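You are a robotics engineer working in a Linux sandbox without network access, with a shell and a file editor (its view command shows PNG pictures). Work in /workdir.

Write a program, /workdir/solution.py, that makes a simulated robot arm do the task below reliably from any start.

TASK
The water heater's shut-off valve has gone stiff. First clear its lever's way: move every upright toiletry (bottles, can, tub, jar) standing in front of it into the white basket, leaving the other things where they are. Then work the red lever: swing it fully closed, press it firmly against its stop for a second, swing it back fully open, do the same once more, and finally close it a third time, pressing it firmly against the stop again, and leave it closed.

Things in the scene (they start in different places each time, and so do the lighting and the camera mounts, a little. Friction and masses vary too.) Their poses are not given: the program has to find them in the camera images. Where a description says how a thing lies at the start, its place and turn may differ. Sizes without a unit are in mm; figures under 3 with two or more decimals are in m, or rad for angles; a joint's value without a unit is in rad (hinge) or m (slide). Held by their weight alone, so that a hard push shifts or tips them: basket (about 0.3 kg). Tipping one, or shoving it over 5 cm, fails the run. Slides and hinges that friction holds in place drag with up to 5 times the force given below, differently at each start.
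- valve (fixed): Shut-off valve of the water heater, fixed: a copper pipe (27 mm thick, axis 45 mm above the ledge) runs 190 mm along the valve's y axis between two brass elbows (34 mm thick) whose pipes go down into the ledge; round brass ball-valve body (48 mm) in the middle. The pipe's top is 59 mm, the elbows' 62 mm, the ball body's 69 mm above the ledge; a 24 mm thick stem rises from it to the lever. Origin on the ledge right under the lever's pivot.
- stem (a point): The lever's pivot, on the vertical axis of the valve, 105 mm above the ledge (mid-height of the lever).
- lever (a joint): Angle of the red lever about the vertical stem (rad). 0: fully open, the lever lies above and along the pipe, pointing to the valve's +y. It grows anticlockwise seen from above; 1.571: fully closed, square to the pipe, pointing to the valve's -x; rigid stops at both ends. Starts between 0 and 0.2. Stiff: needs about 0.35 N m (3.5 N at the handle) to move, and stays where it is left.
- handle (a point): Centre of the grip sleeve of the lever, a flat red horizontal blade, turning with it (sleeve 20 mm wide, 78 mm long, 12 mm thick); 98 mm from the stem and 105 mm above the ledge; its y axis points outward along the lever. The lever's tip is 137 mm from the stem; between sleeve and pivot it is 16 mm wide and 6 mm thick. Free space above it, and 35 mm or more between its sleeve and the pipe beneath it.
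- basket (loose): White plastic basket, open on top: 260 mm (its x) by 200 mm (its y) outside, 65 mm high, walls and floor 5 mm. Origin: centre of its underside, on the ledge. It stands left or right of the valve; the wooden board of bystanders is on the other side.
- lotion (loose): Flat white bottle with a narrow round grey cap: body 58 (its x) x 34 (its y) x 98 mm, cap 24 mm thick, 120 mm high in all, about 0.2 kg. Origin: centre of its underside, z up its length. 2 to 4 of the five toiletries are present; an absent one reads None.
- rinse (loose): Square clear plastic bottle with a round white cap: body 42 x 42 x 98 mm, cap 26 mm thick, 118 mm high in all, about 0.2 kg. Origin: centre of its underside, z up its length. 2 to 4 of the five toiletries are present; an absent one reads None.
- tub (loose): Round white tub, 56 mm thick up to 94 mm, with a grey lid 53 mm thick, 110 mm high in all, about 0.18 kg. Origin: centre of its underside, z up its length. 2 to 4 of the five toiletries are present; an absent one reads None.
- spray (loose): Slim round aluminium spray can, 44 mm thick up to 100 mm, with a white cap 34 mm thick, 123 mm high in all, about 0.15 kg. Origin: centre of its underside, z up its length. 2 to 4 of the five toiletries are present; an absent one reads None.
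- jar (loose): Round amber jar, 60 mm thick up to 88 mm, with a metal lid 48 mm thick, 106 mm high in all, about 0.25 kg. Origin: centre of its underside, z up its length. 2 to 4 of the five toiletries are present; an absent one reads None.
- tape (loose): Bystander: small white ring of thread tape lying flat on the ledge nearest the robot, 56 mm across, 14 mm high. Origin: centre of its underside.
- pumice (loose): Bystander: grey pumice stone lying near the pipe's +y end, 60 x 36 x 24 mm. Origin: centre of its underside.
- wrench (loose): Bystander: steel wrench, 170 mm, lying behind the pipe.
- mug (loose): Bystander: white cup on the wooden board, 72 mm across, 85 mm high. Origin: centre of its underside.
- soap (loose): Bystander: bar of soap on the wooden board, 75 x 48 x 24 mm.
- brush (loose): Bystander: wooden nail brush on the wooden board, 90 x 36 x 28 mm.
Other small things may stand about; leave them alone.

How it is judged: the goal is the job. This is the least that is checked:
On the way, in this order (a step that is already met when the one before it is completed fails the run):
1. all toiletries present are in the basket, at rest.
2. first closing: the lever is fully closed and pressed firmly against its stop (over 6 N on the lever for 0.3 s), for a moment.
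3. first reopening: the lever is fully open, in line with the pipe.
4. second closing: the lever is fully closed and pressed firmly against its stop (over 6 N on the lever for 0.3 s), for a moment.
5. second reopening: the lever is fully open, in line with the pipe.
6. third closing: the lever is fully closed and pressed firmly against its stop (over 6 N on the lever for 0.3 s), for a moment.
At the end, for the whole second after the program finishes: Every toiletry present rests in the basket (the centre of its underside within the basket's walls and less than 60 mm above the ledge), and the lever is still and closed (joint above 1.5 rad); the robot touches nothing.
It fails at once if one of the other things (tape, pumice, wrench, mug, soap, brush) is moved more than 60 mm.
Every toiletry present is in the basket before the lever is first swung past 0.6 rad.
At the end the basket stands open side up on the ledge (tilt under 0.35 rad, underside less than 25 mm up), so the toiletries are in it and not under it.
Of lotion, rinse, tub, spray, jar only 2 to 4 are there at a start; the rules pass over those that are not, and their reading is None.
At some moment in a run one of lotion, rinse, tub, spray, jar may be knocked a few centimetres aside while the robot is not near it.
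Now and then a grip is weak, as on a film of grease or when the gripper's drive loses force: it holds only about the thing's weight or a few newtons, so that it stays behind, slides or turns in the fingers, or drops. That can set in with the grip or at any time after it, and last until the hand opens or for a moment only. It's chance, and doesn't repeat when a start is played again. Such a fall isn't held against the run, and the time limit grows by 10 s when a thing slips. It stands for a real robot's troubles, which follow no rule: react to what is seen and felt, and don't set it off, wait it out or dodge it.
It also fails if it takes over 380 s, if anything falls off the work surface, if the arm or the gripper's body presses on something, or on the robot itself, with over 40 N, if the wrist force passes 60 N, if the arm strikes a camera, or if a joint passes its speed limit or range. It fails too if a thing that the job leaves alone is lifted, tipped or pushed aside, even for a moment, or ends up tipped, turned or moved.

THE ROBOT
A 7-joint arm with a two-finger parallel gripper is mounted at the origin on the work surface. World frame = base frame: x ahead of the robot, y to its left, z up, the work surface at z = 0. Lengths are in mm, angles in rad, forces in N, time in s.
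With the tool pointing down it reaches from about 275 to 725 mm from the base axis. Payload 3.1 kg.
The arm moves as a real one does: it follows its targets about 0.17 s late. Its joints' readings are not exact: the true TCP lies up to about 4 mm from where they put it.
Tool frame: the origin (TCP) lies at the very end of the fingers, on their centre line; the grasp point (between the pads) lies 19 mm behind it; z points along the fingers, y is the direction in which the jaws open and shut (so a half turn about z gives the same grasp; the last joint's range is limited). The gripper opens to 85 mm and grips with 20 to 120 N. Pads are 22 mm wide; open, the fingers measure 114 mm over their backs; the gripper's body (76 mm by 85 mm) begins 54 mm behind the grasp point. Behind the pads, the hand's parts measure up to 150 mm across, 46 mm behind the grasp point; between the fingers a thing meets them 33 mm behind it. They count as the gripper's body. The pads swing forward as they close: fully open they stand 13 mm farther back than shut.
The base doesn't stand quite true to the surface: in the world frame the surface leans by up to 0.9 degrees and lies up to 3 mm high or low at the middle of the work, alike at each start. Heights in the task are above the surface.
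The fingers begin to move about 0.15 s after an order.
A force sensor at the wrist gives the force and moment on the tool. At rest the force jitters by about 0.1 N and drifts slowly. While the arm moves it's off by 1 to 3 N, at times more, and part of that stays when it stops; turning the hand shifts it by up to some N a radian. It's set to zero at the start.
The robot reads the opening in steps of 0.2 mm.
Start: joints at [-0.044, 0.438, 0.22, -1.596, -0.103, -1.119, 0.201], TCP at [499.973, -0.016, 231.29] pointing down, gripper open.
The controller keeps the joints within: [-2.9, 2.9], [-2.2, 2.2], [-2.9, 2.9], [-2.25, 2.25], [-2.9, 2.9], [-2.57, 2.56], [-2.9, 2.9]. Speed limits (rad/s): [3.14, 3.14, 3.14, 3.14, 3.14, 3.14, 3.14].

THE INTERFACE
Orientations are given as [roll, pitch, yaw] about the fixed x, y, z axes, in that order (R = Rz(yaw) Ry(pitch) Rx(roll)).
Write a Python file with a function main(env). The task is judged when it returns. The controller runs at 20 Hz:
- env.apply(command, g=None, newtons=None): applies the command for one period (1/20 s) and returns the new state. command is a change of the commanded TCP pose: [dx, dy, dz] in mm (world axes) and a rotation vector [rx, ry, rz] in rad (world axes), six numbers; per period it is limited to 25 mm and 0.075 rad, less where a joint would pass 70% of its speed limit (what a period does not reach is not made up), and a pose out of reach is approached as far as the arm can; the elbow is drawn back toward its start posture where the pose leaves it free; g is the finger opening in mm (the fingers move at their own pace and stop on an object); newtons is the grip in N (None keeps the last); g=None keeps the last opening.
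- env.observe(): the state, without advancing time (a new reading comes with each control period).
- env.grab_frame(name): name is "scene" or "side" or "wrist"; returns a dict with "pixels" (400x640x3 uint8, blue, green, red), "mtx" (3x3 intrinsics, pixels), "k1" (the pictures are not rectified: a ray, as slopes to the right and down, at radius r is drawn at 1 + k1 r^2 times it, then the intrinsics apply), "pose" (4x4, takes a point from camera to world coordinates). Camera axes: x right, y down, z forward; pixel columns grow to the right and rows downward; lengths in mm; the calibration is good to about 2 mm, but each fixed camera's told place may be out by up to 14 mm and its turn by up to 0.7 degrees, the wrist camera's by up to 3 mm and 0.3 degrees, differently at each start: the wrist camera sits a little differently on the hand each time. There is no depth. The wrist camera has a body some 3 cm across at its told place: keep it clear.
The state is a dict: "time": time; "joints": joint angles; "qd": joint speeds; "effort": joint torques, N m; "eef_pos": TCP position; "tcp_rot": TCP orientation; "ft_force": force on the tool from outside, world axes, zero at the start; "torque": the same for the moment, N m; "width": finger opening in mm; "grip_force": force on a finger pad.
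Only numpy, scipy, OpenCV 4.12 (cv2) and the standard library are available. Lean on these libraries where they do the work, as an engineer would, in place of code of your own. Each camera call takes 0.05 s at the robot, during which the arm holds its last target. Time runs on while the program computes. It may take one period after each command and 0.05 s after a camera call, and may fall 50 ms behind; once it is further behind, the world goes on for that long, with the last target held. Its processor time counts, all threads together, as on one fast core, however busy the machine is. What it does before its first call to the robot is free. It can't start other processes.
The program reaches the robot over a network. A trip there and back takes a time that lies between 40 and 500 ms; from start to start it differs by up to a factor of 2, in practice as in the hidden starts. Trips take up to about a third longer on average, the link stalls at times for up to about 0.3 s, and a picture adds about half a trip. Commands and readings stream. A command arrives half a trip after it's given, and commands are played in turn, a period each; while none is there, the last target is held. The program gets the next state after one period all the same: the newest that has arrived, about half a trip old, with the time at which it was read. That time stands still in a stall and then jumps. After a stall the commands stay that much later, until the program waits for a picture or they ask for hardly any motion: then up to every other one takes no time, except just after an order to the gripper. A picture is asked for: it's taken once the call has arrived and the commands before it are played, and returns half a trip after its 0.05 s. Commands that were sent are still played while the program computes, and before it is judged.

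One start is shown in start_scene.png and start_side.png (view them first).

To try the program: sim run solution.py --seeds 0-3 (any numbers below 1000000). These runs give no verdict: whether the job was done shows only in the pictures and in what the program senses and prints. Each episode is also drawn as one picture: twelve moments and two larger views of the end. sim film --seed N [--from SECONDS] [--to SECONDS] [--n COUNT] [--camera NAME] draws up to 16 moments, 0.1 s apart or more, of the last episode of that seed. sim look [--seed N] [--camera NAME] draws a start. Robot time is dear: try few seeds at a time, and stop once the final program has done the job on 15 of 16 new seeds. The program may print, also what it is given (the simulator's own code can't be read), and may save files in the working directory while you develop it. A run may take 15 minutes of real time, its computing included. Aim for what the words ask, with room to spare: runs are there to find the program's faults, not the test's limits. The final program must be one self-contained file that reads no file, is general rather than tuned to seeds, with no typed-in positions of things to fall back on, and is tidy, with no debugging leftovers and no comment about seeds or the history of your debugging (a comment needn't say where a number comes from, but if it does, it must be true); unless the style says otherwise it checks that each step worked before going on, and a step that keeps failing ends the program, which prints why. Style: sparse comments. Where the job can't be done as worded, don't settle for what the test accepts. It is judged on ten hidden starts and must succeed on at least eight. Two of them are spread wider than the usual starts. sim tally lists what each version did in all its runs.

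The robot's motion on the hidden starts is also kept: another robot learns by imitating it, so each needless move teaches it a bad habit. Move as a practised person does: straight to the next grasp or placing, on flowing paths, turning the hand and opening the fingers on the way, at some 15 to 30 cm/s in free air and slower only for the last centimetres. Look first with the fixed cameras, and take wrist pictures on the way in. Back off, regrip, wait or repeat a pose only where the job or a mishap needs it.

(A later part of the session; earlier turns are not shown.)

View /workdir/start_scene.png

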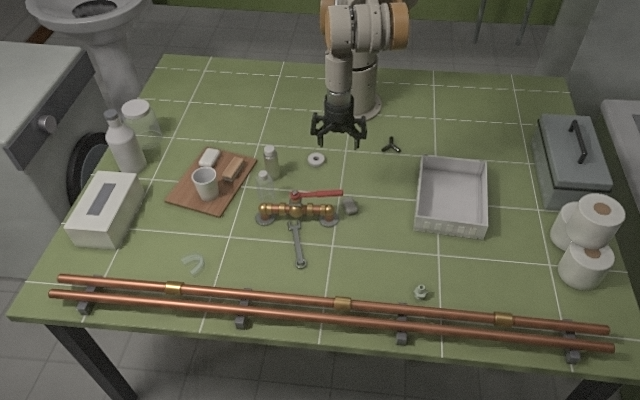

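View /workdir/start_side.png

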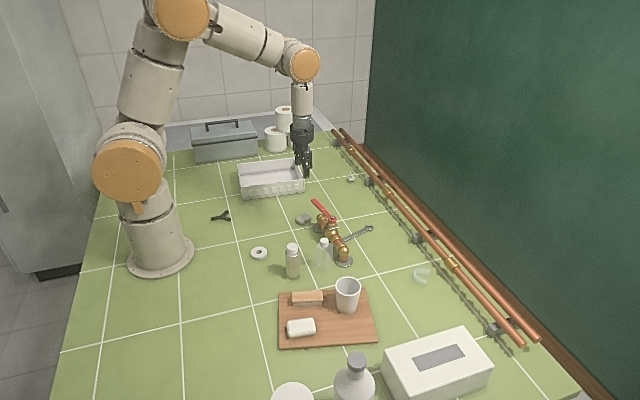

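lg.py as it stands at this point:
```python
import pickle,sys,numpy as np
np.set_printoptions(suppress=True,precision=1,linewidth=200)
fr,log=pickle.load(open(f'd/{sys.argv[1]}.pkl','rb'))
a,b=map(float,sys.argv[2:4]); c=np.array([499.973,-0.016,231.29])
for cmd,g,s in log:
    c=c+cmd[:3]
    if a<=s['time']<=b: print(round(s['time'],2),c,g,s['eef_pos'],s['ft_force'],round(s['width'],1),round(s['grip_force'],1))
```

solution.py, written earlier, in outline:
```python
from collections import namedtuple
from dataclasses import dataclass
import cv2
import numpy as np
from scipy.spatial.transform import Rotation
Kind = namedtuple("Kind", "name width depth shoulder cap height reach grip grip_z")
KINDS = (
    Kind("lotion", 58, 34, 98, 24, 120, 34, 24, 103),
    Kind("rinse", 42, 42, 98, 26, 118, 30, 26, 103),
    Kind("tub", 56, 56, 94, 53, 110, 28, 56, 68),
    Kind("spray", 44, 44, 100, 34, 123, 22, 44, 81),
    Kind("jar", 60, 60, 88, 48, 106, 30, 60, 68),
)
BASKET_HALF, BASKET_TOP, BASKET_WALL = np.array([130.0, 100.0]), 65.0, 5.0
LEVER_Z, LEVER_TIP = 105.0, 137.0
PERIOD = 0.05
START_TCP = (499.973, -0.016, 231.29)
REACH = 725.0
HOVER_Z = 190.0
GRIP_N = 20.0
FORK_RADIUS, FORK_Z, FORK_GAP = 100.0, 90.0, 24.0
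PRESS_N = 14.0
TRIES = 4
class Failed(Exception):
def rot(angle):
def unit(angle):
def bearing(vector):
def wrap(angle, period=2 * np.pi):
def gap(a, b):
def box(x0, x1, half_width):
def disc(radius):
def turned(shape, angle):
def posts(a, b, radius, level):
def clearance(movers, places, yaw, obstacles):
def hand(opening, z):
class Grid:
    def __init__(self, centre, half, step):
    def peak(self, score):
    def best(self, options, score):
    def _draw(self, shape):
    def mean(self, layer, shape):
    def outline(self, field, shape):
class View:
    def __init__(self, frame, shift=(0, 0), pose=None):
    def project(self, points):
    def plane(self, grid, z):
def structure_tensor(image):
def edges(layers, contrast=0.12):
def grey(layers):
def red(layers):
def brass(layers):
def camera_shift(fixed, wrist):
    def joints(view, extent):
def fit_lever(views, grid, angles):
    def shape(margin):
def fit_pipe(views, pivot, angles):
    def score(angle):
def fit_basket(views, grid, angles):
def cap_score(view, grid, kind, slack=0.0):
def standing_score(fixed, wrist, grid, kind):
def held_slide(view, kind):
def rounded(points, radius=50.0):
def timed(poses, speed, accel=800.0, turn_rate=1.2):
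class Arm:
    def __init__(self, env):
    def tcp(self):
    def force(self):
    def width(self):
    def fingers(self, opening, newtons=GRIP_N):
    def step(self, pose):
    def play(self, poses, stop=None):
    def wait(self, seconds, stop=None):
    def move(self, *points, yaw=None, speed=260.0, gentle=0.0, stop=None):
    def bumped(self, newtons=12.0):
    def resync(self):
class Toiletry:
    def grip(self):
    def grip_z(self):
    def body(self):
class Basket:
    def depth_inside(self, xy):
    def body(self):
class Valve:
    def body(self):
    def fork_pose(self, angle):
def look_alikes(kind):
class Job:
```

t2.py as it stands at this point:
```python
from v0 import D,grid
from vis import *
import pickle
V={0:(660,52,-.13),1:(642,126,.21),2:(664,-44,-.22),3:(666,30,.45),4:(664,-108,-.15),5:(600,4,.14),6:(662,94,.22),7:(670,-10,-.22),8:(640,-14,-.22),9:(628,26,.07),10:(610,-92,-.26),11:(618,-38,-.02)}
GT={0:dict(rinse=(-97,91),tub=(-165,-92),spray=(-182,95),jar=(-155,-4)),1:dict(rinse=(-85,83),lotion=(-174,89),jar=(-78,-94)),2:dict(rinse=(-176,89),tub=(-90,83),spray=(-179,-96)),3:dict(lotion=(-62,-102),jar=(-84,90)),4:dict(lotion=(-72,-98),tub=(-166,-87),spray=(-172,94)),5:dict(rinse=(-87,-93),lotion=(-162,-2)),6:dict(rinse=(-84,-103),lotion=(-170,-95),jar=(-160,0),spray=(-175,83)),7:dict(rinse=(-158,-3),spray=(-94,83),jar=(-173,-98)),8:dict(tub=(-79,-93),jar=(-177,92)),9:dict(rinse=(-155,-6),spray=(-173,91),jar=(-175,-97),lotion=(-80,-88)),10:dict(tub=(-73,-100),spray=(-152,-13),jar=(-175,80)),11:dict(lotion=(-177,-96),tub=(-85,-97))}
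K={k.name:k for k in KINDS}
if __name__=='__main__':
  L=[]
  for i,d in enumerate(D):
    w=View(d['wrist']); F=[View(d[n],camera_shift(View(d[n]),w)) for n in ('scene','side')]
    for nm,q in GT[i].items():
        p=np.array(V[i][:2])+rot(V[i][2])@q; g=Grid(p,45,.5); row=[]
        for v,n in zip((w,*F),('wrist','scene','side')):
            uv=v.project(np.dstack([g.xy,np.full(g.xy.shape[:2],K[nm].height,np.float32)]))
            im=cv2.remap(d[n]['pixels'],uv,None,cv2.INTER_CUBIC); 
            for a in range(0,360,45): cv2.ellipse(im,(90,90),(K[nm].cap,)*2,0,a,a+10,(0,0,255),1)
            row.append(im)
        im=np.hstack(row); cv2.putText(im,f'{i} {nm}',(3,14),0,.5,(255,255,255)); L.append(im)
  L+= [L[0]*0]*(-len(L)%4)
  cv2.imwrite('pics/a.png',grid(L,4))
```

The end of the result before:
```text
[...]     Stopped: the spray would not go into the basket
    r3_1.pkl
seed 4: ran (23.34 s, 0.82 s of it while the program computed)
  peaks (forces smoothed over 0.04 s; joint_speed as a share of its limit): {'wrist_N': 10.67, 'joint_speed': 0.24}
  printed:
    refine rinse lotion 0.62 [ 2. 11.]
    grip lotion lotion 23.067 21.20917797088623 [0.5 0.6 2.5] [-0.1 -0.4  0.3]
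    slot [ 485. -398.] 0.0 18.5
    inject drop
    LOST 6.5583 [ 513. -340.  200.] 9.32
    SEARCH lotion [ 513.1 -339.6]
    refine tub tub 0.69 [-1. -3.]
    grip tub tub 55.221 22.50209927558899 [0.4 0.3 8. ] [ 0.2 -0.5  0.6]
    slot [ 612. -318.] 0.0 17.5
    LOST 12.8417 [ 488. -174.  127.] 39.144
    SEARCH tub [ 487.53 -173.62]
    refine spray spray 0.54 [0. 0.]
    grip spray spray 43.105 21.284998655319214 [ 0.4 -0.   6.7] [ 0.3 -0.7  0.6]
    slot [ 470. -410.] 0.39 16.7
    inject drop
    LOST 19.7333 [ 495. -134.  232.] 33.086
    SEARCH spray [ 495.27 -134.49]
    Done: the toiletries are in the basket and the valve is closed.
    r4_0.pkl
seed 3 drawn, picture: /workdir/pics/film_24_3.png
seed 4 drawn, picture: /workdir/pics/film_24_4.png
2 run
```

```bash
cd /workdir; python3 - <<'E'
import pickle,cv2,numpy as np
def grid(L,c): L=L+[L[0]*0]*(-len(L)%c); return np.vstack([np.hstack(L[i:i+c]) for i in range(0,len(L),c)])
L=[];S=[]
for r in ('r0_1','r6_0','r9_0','r4_0'):
    fr,log=pickle.load(open(f'd/{r}.pkl','rb'))
    for i in range(3,len(fr)-1):
        if fr[i][0]=='wrist' and fr[i+1][0]=='scene':
            im=fr[i][2]['pixels'].copy(); cv2.putText(im,f'{r} {i}',(5,20),0,.7,(0,0,255),2); L.append(im); last=i
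    S+=[cv2.resize(fr[last+1][2]['pixels'][60:360,100:580],None,fx=2,fy=2),cv2.resize(fr[last+2][2]['pixels'][100:400,80:560],None,fx=2,fy=2)]
cv2.imwrite('pics/a.png',grid(L,3)); cv2.imwrite('pics/b.png',grid(S,2))
E
```

View /workdir/pics/a.png

View /workdir/pics/b.png

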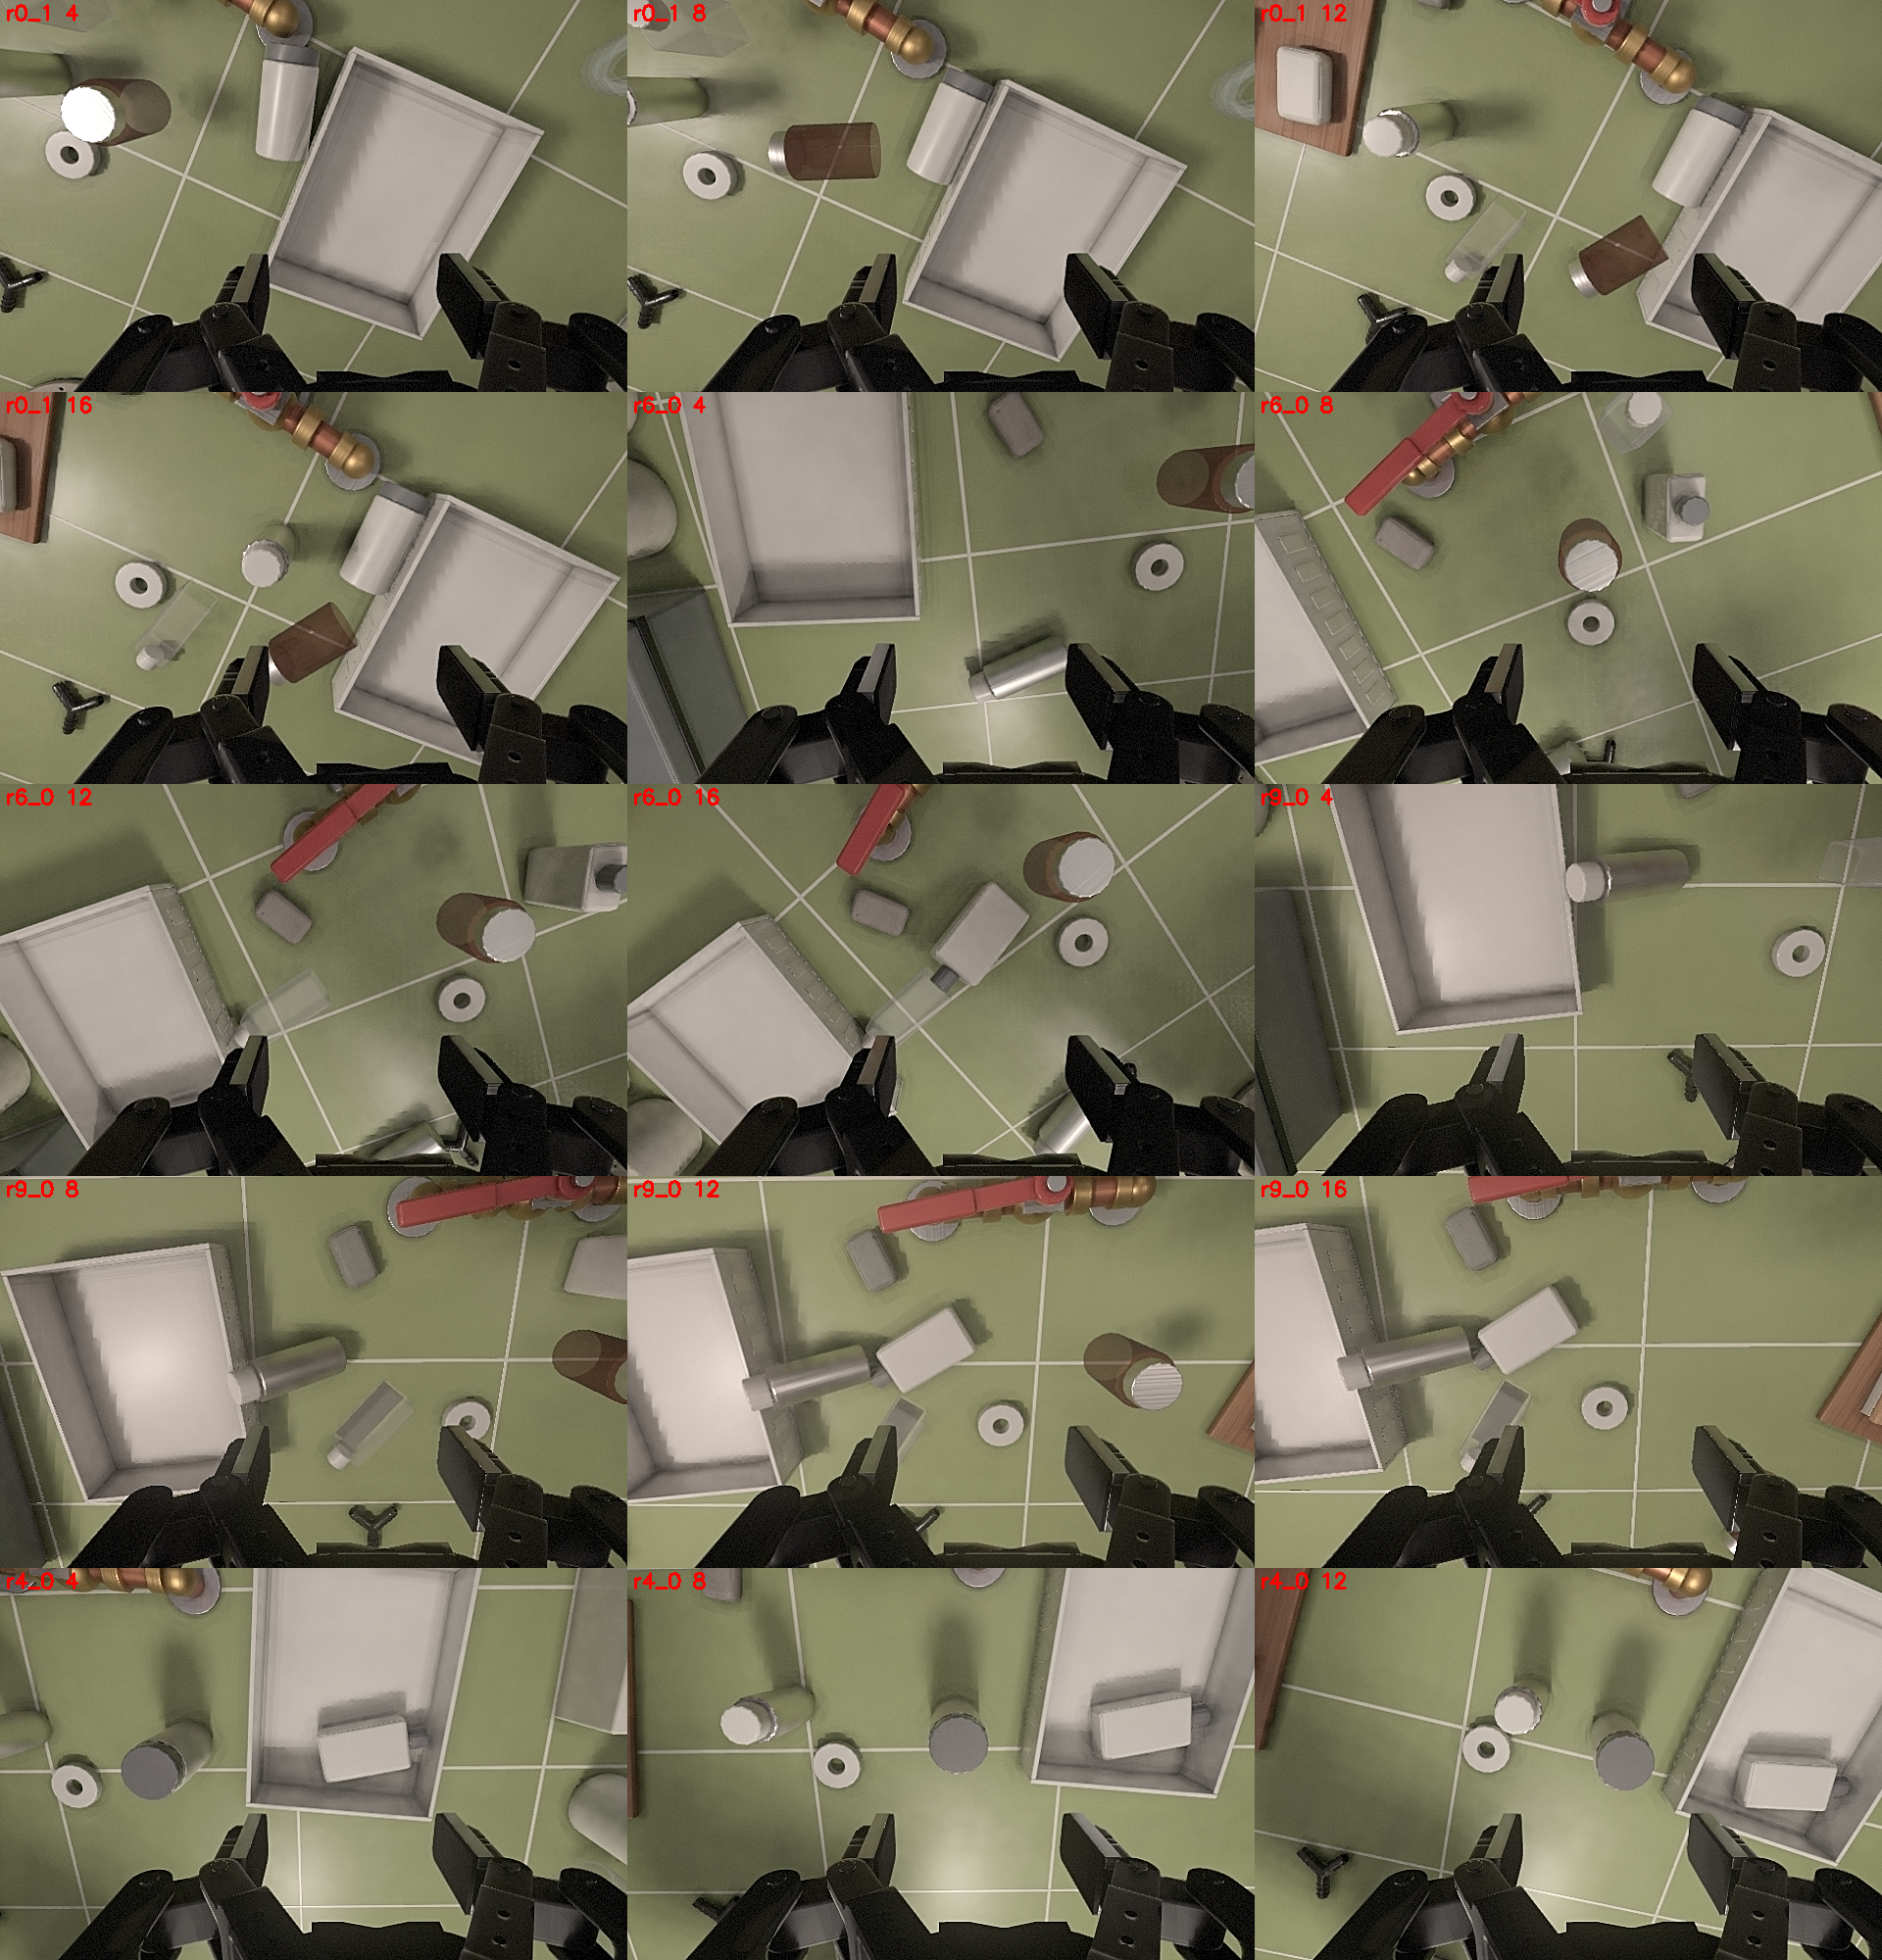

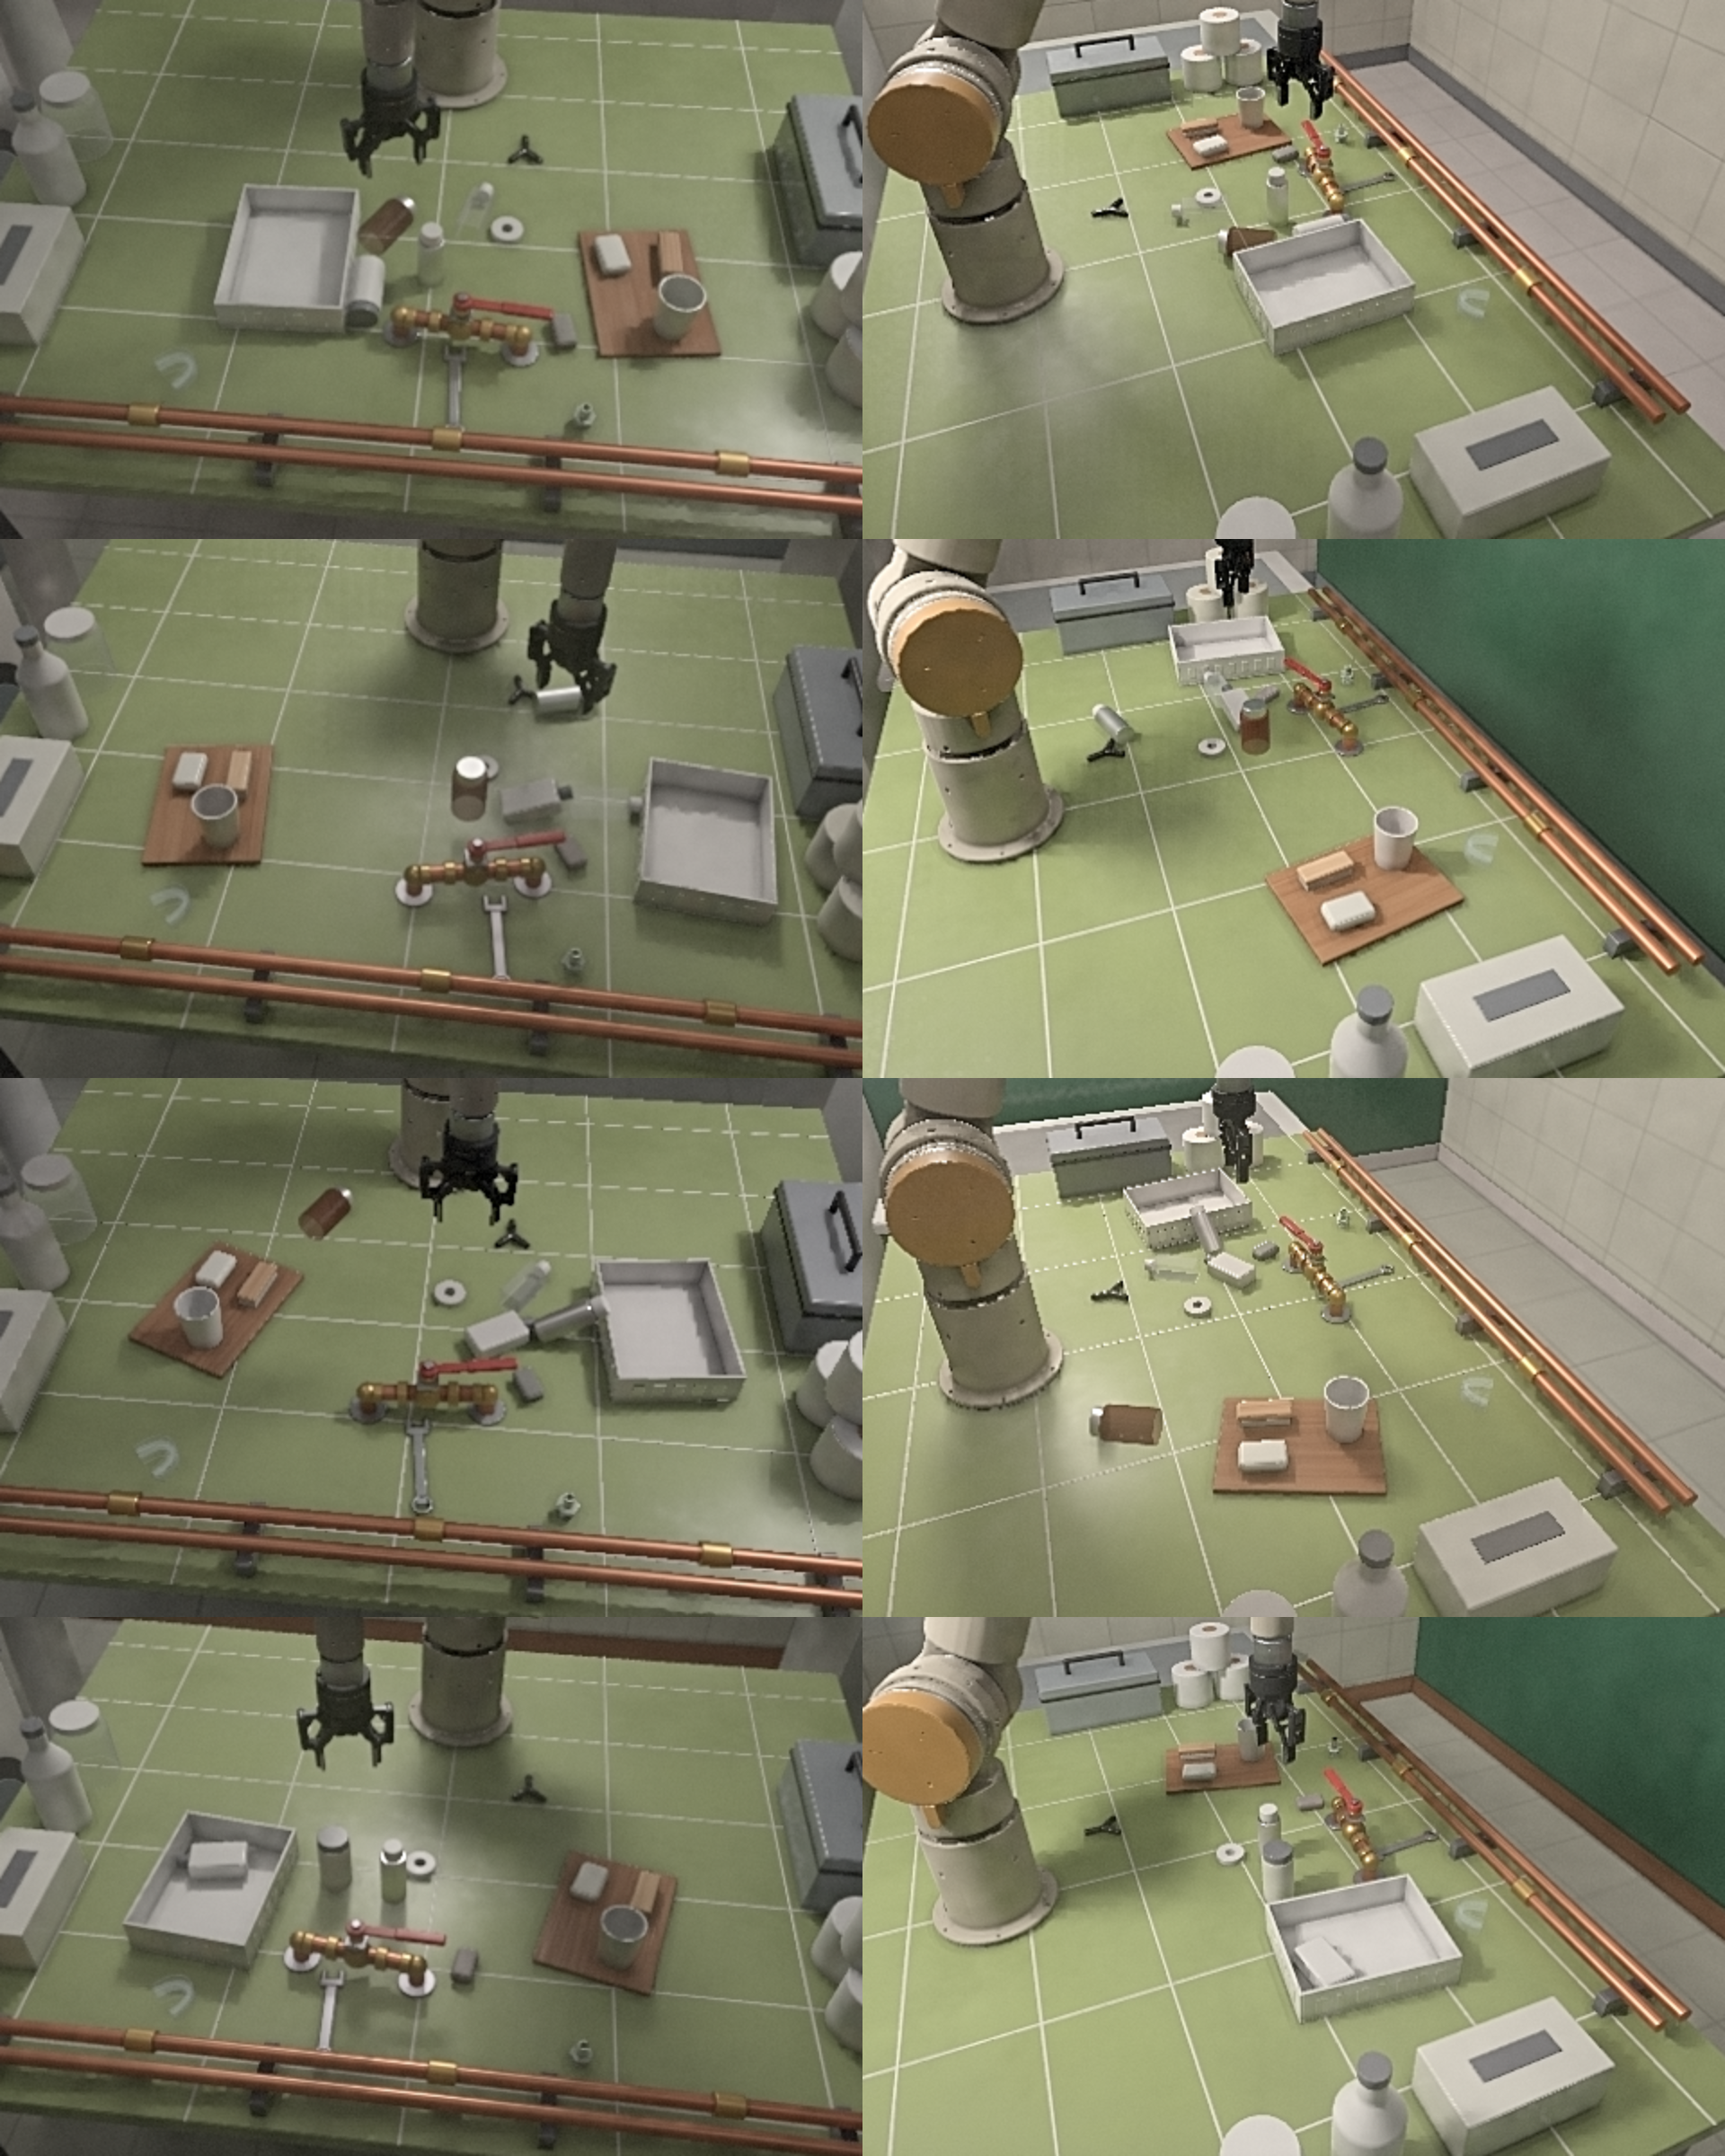

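```bash
cd /workdir; python3 lg.py r6_0 10.6 11.4; echo; python3 lg.py r4_0 12 12.9; cat > t4.py <<'E'
import pickle,glob,sys
from solution import *
np.set_printoptions(suppress=True,precision=2,linewidth=200)
def grid(L,c): L=L+[L[0]*0]*(-len(L)%c); return np.vstack([np.hstack(L[i:i+c]) for i in range(0,len(L),c)])
def hovers():
  for fn in sorted(glob.glob('d/r*_*.pkl')):
    fr,log=pickle.load(open(fn,'rb'))
    for j,(n,i,f) in enumerate(fr):
        if n!='wrist' or j<3: continue
        nxt=fr[j+1][1] if j+1<len(fr) else len(log)
        for m in range(i,min(nxt,len(log)-14)):
            if log[m][1]==0 and log[m+9][2]['eef_pos'][2]>50:
                w=[l[2]['width'] for l in log[m:m+16] if l[2]['grip_force']>12]
                if not w: break
                k=min(KINDS,key=lambda k:abs(k.grip-1-w[0]))
                if 33<w[0]<39: k=KINDS[0]
                yield fn,j,f,k,log[m+9][2]['eef_pos'][:2]; break
if __name__=='__main__':
  L=[]
  for fn,j,f,k,xy in hovers():
    v=View(f); g=Grid(xy,50,1.); near=gap(g.xy,xy)<14
    sc=np.array([(np.nan_to_num(cap_score(v,g,kk))*near).max() for kk in KINDS])
    ok=KINDS[sc.argmax()] in look_alikes(k)
    if len(sys.argv)<2 or not ok or sc.max()<.55: print(fn,j,k.name.ljust(7),sc,'' if ok else 'BAD')
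    if k.name=='lotion' or not ok:
        g=Grid(xy,45,.33); L.append(cv2.remap(f['pixels'],v.project(np.dstack([g.xy,np.full(g.xy.shape[:2],119)])),None,cv2.INTER_CUBIC))
  cv2.imwrite('pics/a.png',grid(L,6))
E
python3 t4.py
```

View /workdir/pics/a.png

```text
10.62 [506.   59.5  68. ] None [506.4  59.2  68.7] [ 0.1 -0.4  0.3] 66.2 0.0
10.67 [506.   59.5  68. ] None [506.5  59.   68.7] [-2.8 -1.1 23.4] 59.2 20.4
10.72 [506.   59.5  68. ] None [506.7  58.9  68.9] [-0.8  0.   7.2] 59.2 22.9
10.77 [506.   59.5  69. ] None [506.7  58.9  68.9] [-0.2  0.8  5.4] 59.2 22.8
10.82 [506.   59.5  71.9] None [506.7  58.9  68.9] [-0.5  1.3  8.1] 59.2 23.0
10.87 [506.   59.5  76.7] None [506.6  58.8  68.8] [0.8 0.3 3. ] 59.2 22.6
10.92 [506.   59.5  83.5] None [506.3  58.5  68.5] [0.2 0.2 2.6] 59.2 22.9
10.97 [506.   59.5  92.2] None [506.1  58.6  68.5] [ 0.1 -1.2 -0.5] 59.2 20.1
11.02 [506.   59.5 102.8] None [506.   59.3  68.3] [-0.4 -0.9  1.9] 59.4 14.1
11.06 [506.   59.5 115.3] None [505.6  60.1  68.4] [ 1.1  0.1 -1.5] 59.4 13.0
11.12 [506.   59.5 128.1] None [502.7  60.6  70.7] [-0.3 -0.3 -2.1] 59.4 11.7
11.17 [506.   59.5 140.8] None [501.1  60.5  76.1] [ 1.1  0.1 -1.4] 59.4 8.0
11.22 [506.   59.5 153.6] None [501.3  60.   84.1] [ 1.3  0.6 -0.6] 57.6 0.1
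11.26 [506.   59.5 166.4] None [502.1  59.5  92.3] [-0.2 -2.3 -0.9] 51.5 0.4
11.32 [506.   59.9 179.2] None [502.8  59.5 105.1] [ 0.3  0.5 -0.6] 44.7 0.0
11.36 [505.9  59.9 180.2] 70.0 [503.2  59.6 115. ] [-0.2  0.  -0.5] 38.2 0.0

12.03 [ 485.6 -173.2   68. ] None [ 485.5 -173.4   68.6] [-1.3  0.4  7.8] 55.2 19.2
12.09 [ 485.6 -173.2   68. ] None [ 485.7 -173.6   68.6] [0.4 0.3 8. ] 55.2 22.5
12.13 [ 485.6 -173.2   69. ] None [ 485.7 -173.6   68.6] [1.2 0.9 6.3] 55.2 22.3
12.18 [ 485.6 -173.2   71.9] None [ 485.7 -173.6   68.6] [1.1 0.7 7.9] 55.2 22.4
12.23 [ 485.6 -173.2   76.8] None [ 485.3 -173.7   68.4] [ 0.7 -0.1  1.8] 55.2 22.2
12.29 [ 485.6 -173.2   83.6] None [ 484.8 -173.7   68. ] [ 0.2 -0.  -0. ] 55.7 7.7
12.33 [ 485.6 -173.2   92.4] None [ 484.6 -173.7   67.9] [ 0.3 -0.5  0.5] 55.9 3.8
12.38 [ 485.6 -173.2  103.1] None [ 484.4 -173.5   67.7] [ 0.3 -0.9  0.7] 55.9 3.8
12.43 [ 485.6 -173.2  115.6] None [ 484.3 -173.2   67.7] [-0.2 -0.8  0.1] 55.9 3.5
12.48 [ 486.4 -174.1  127.8] None [ 484.2 -172.8   67.8] [ 0.7 -0.6 -0.8] 55.9 3.4
12.53 [ 488.5 -176.5  138.2] None [ 482.6 -172.4   69.3] [ 0.  -1.  -2.2] 55.9 3.3
12.59 [ 491.7 -180.2  146.9] None [ 481.6 -172.7   75.4] [-0.2  0.8 -1.8] 55.9 2.5
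12.63 [ 496.1 -185.2  153.6] None [ 482.1 -172.8   82.1] [-0.   0.1 -0.8] 55.9 1.5
12.68 [ 501.9 -191.8  158.6] None [ 483.3 -172.4   91.6] [ 1.5  0.4 -0.7] 54.1 0.0
12.73 [ 508.8 -199.8  161.7] None [ 484.3 -171.6  102.3] [-0.5  1.1 -1.1] 52.7 3.8
12.78 [ 517.1 -209.2  163. ] None [ 485.4 -171.9  113.6] [0.3 0.3 0.2] 48.2 0.0
12.84 [ 525.5 -218.8  163. ] None [ 487.5 -173.6  126.6] [-0.3  0.5  0.6] 39.1 0.0
12.88 [ 525.2 -218.4  163.9] 70.0 [ 489.9 -175.8  135. ] [-0.   0.7  0.9] 32.6 0.0
d/r0_1.pkl 3 tub     [0.23 0.24 0.75 0.29 0.41] 
d/r0_1.pkl 7 jar     [0.26 0.27 0.59 0.33 0.82] 
d/r0_1.pkl 11 rinse   [0.61 0.81 0.19 0.38 0.16] 
d/r0_1.pkl 15 spray   [0.3  0.32 0.15 0.62 0.36] 
d/r1_0.pkl 3 jar     [0.26 0.26 0.57 0.3  0.74] 
d/r1_0.pkl 7 lotion  [0.64 0.51 0.13 0.36 0.13] 
d/r1_0.pkl 11 rinse   [0.71 0.82 0.12 0.27 0.11] 
d/r3_1.pkl 3 lotion  [0.55 0.48 0.15 0.48 0.17] 
d/r3_1.pkl 4 lotion  [0.54 0.45 0.16 0.5  0.15] 
d/r3_1.pkl 5 lotion  [0.57 0.49 0.17 0.49 0.14] 
d/r3_1.pkl 6 lotion  [0.57 0.47 0.17 0.51 0.15] 
d/r3_1.pkl 7 lotion  [0.56 0.46 0.16 0.51 0.14] 
d/r3_1.pkl 8 lotion  [0.56 0.47 0.16 0.5  0.14] 
d/r4_0.pkl 3 lotion  [0.63 0.54 0.14 0.4  0.13] 
d/r4_0.pkl 7 tub     [0.21 0.22 0.68 0.25 0.47] 
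d/r4_0.pkl 11 spray   [0.27 0.29 0.12 0.54 0.29] 
d/r6_0.pkl 3 spray   [0.31 0.33 0.18 0.71 0.45] 
d/r6_0.pkl 7 jar     [0.27 0.29 0.57 0.31 0.78] 
d/r6_0.pkl 11 rinse   [0.66 0.75 0.21 0.25 0.21] 
d/r6_0.pkl 15 lotion  [0.59 0.52 0.14 0.41 0.15] 
d/r9_0.pkl 3 spray   [0.32 0.34 0.2  0.76 0.48] 
d/r9_0.pkl 7 rinse   [0.64 0.72 0.1  0.17 0.12] 
d/r9_0.pkl 11 lotion  [0.52 0.46 0.16 0.47 0.19] 
d/r9_0.pkl 15 jar     [0.26 0.27 0.56 0.33 0.81]
```

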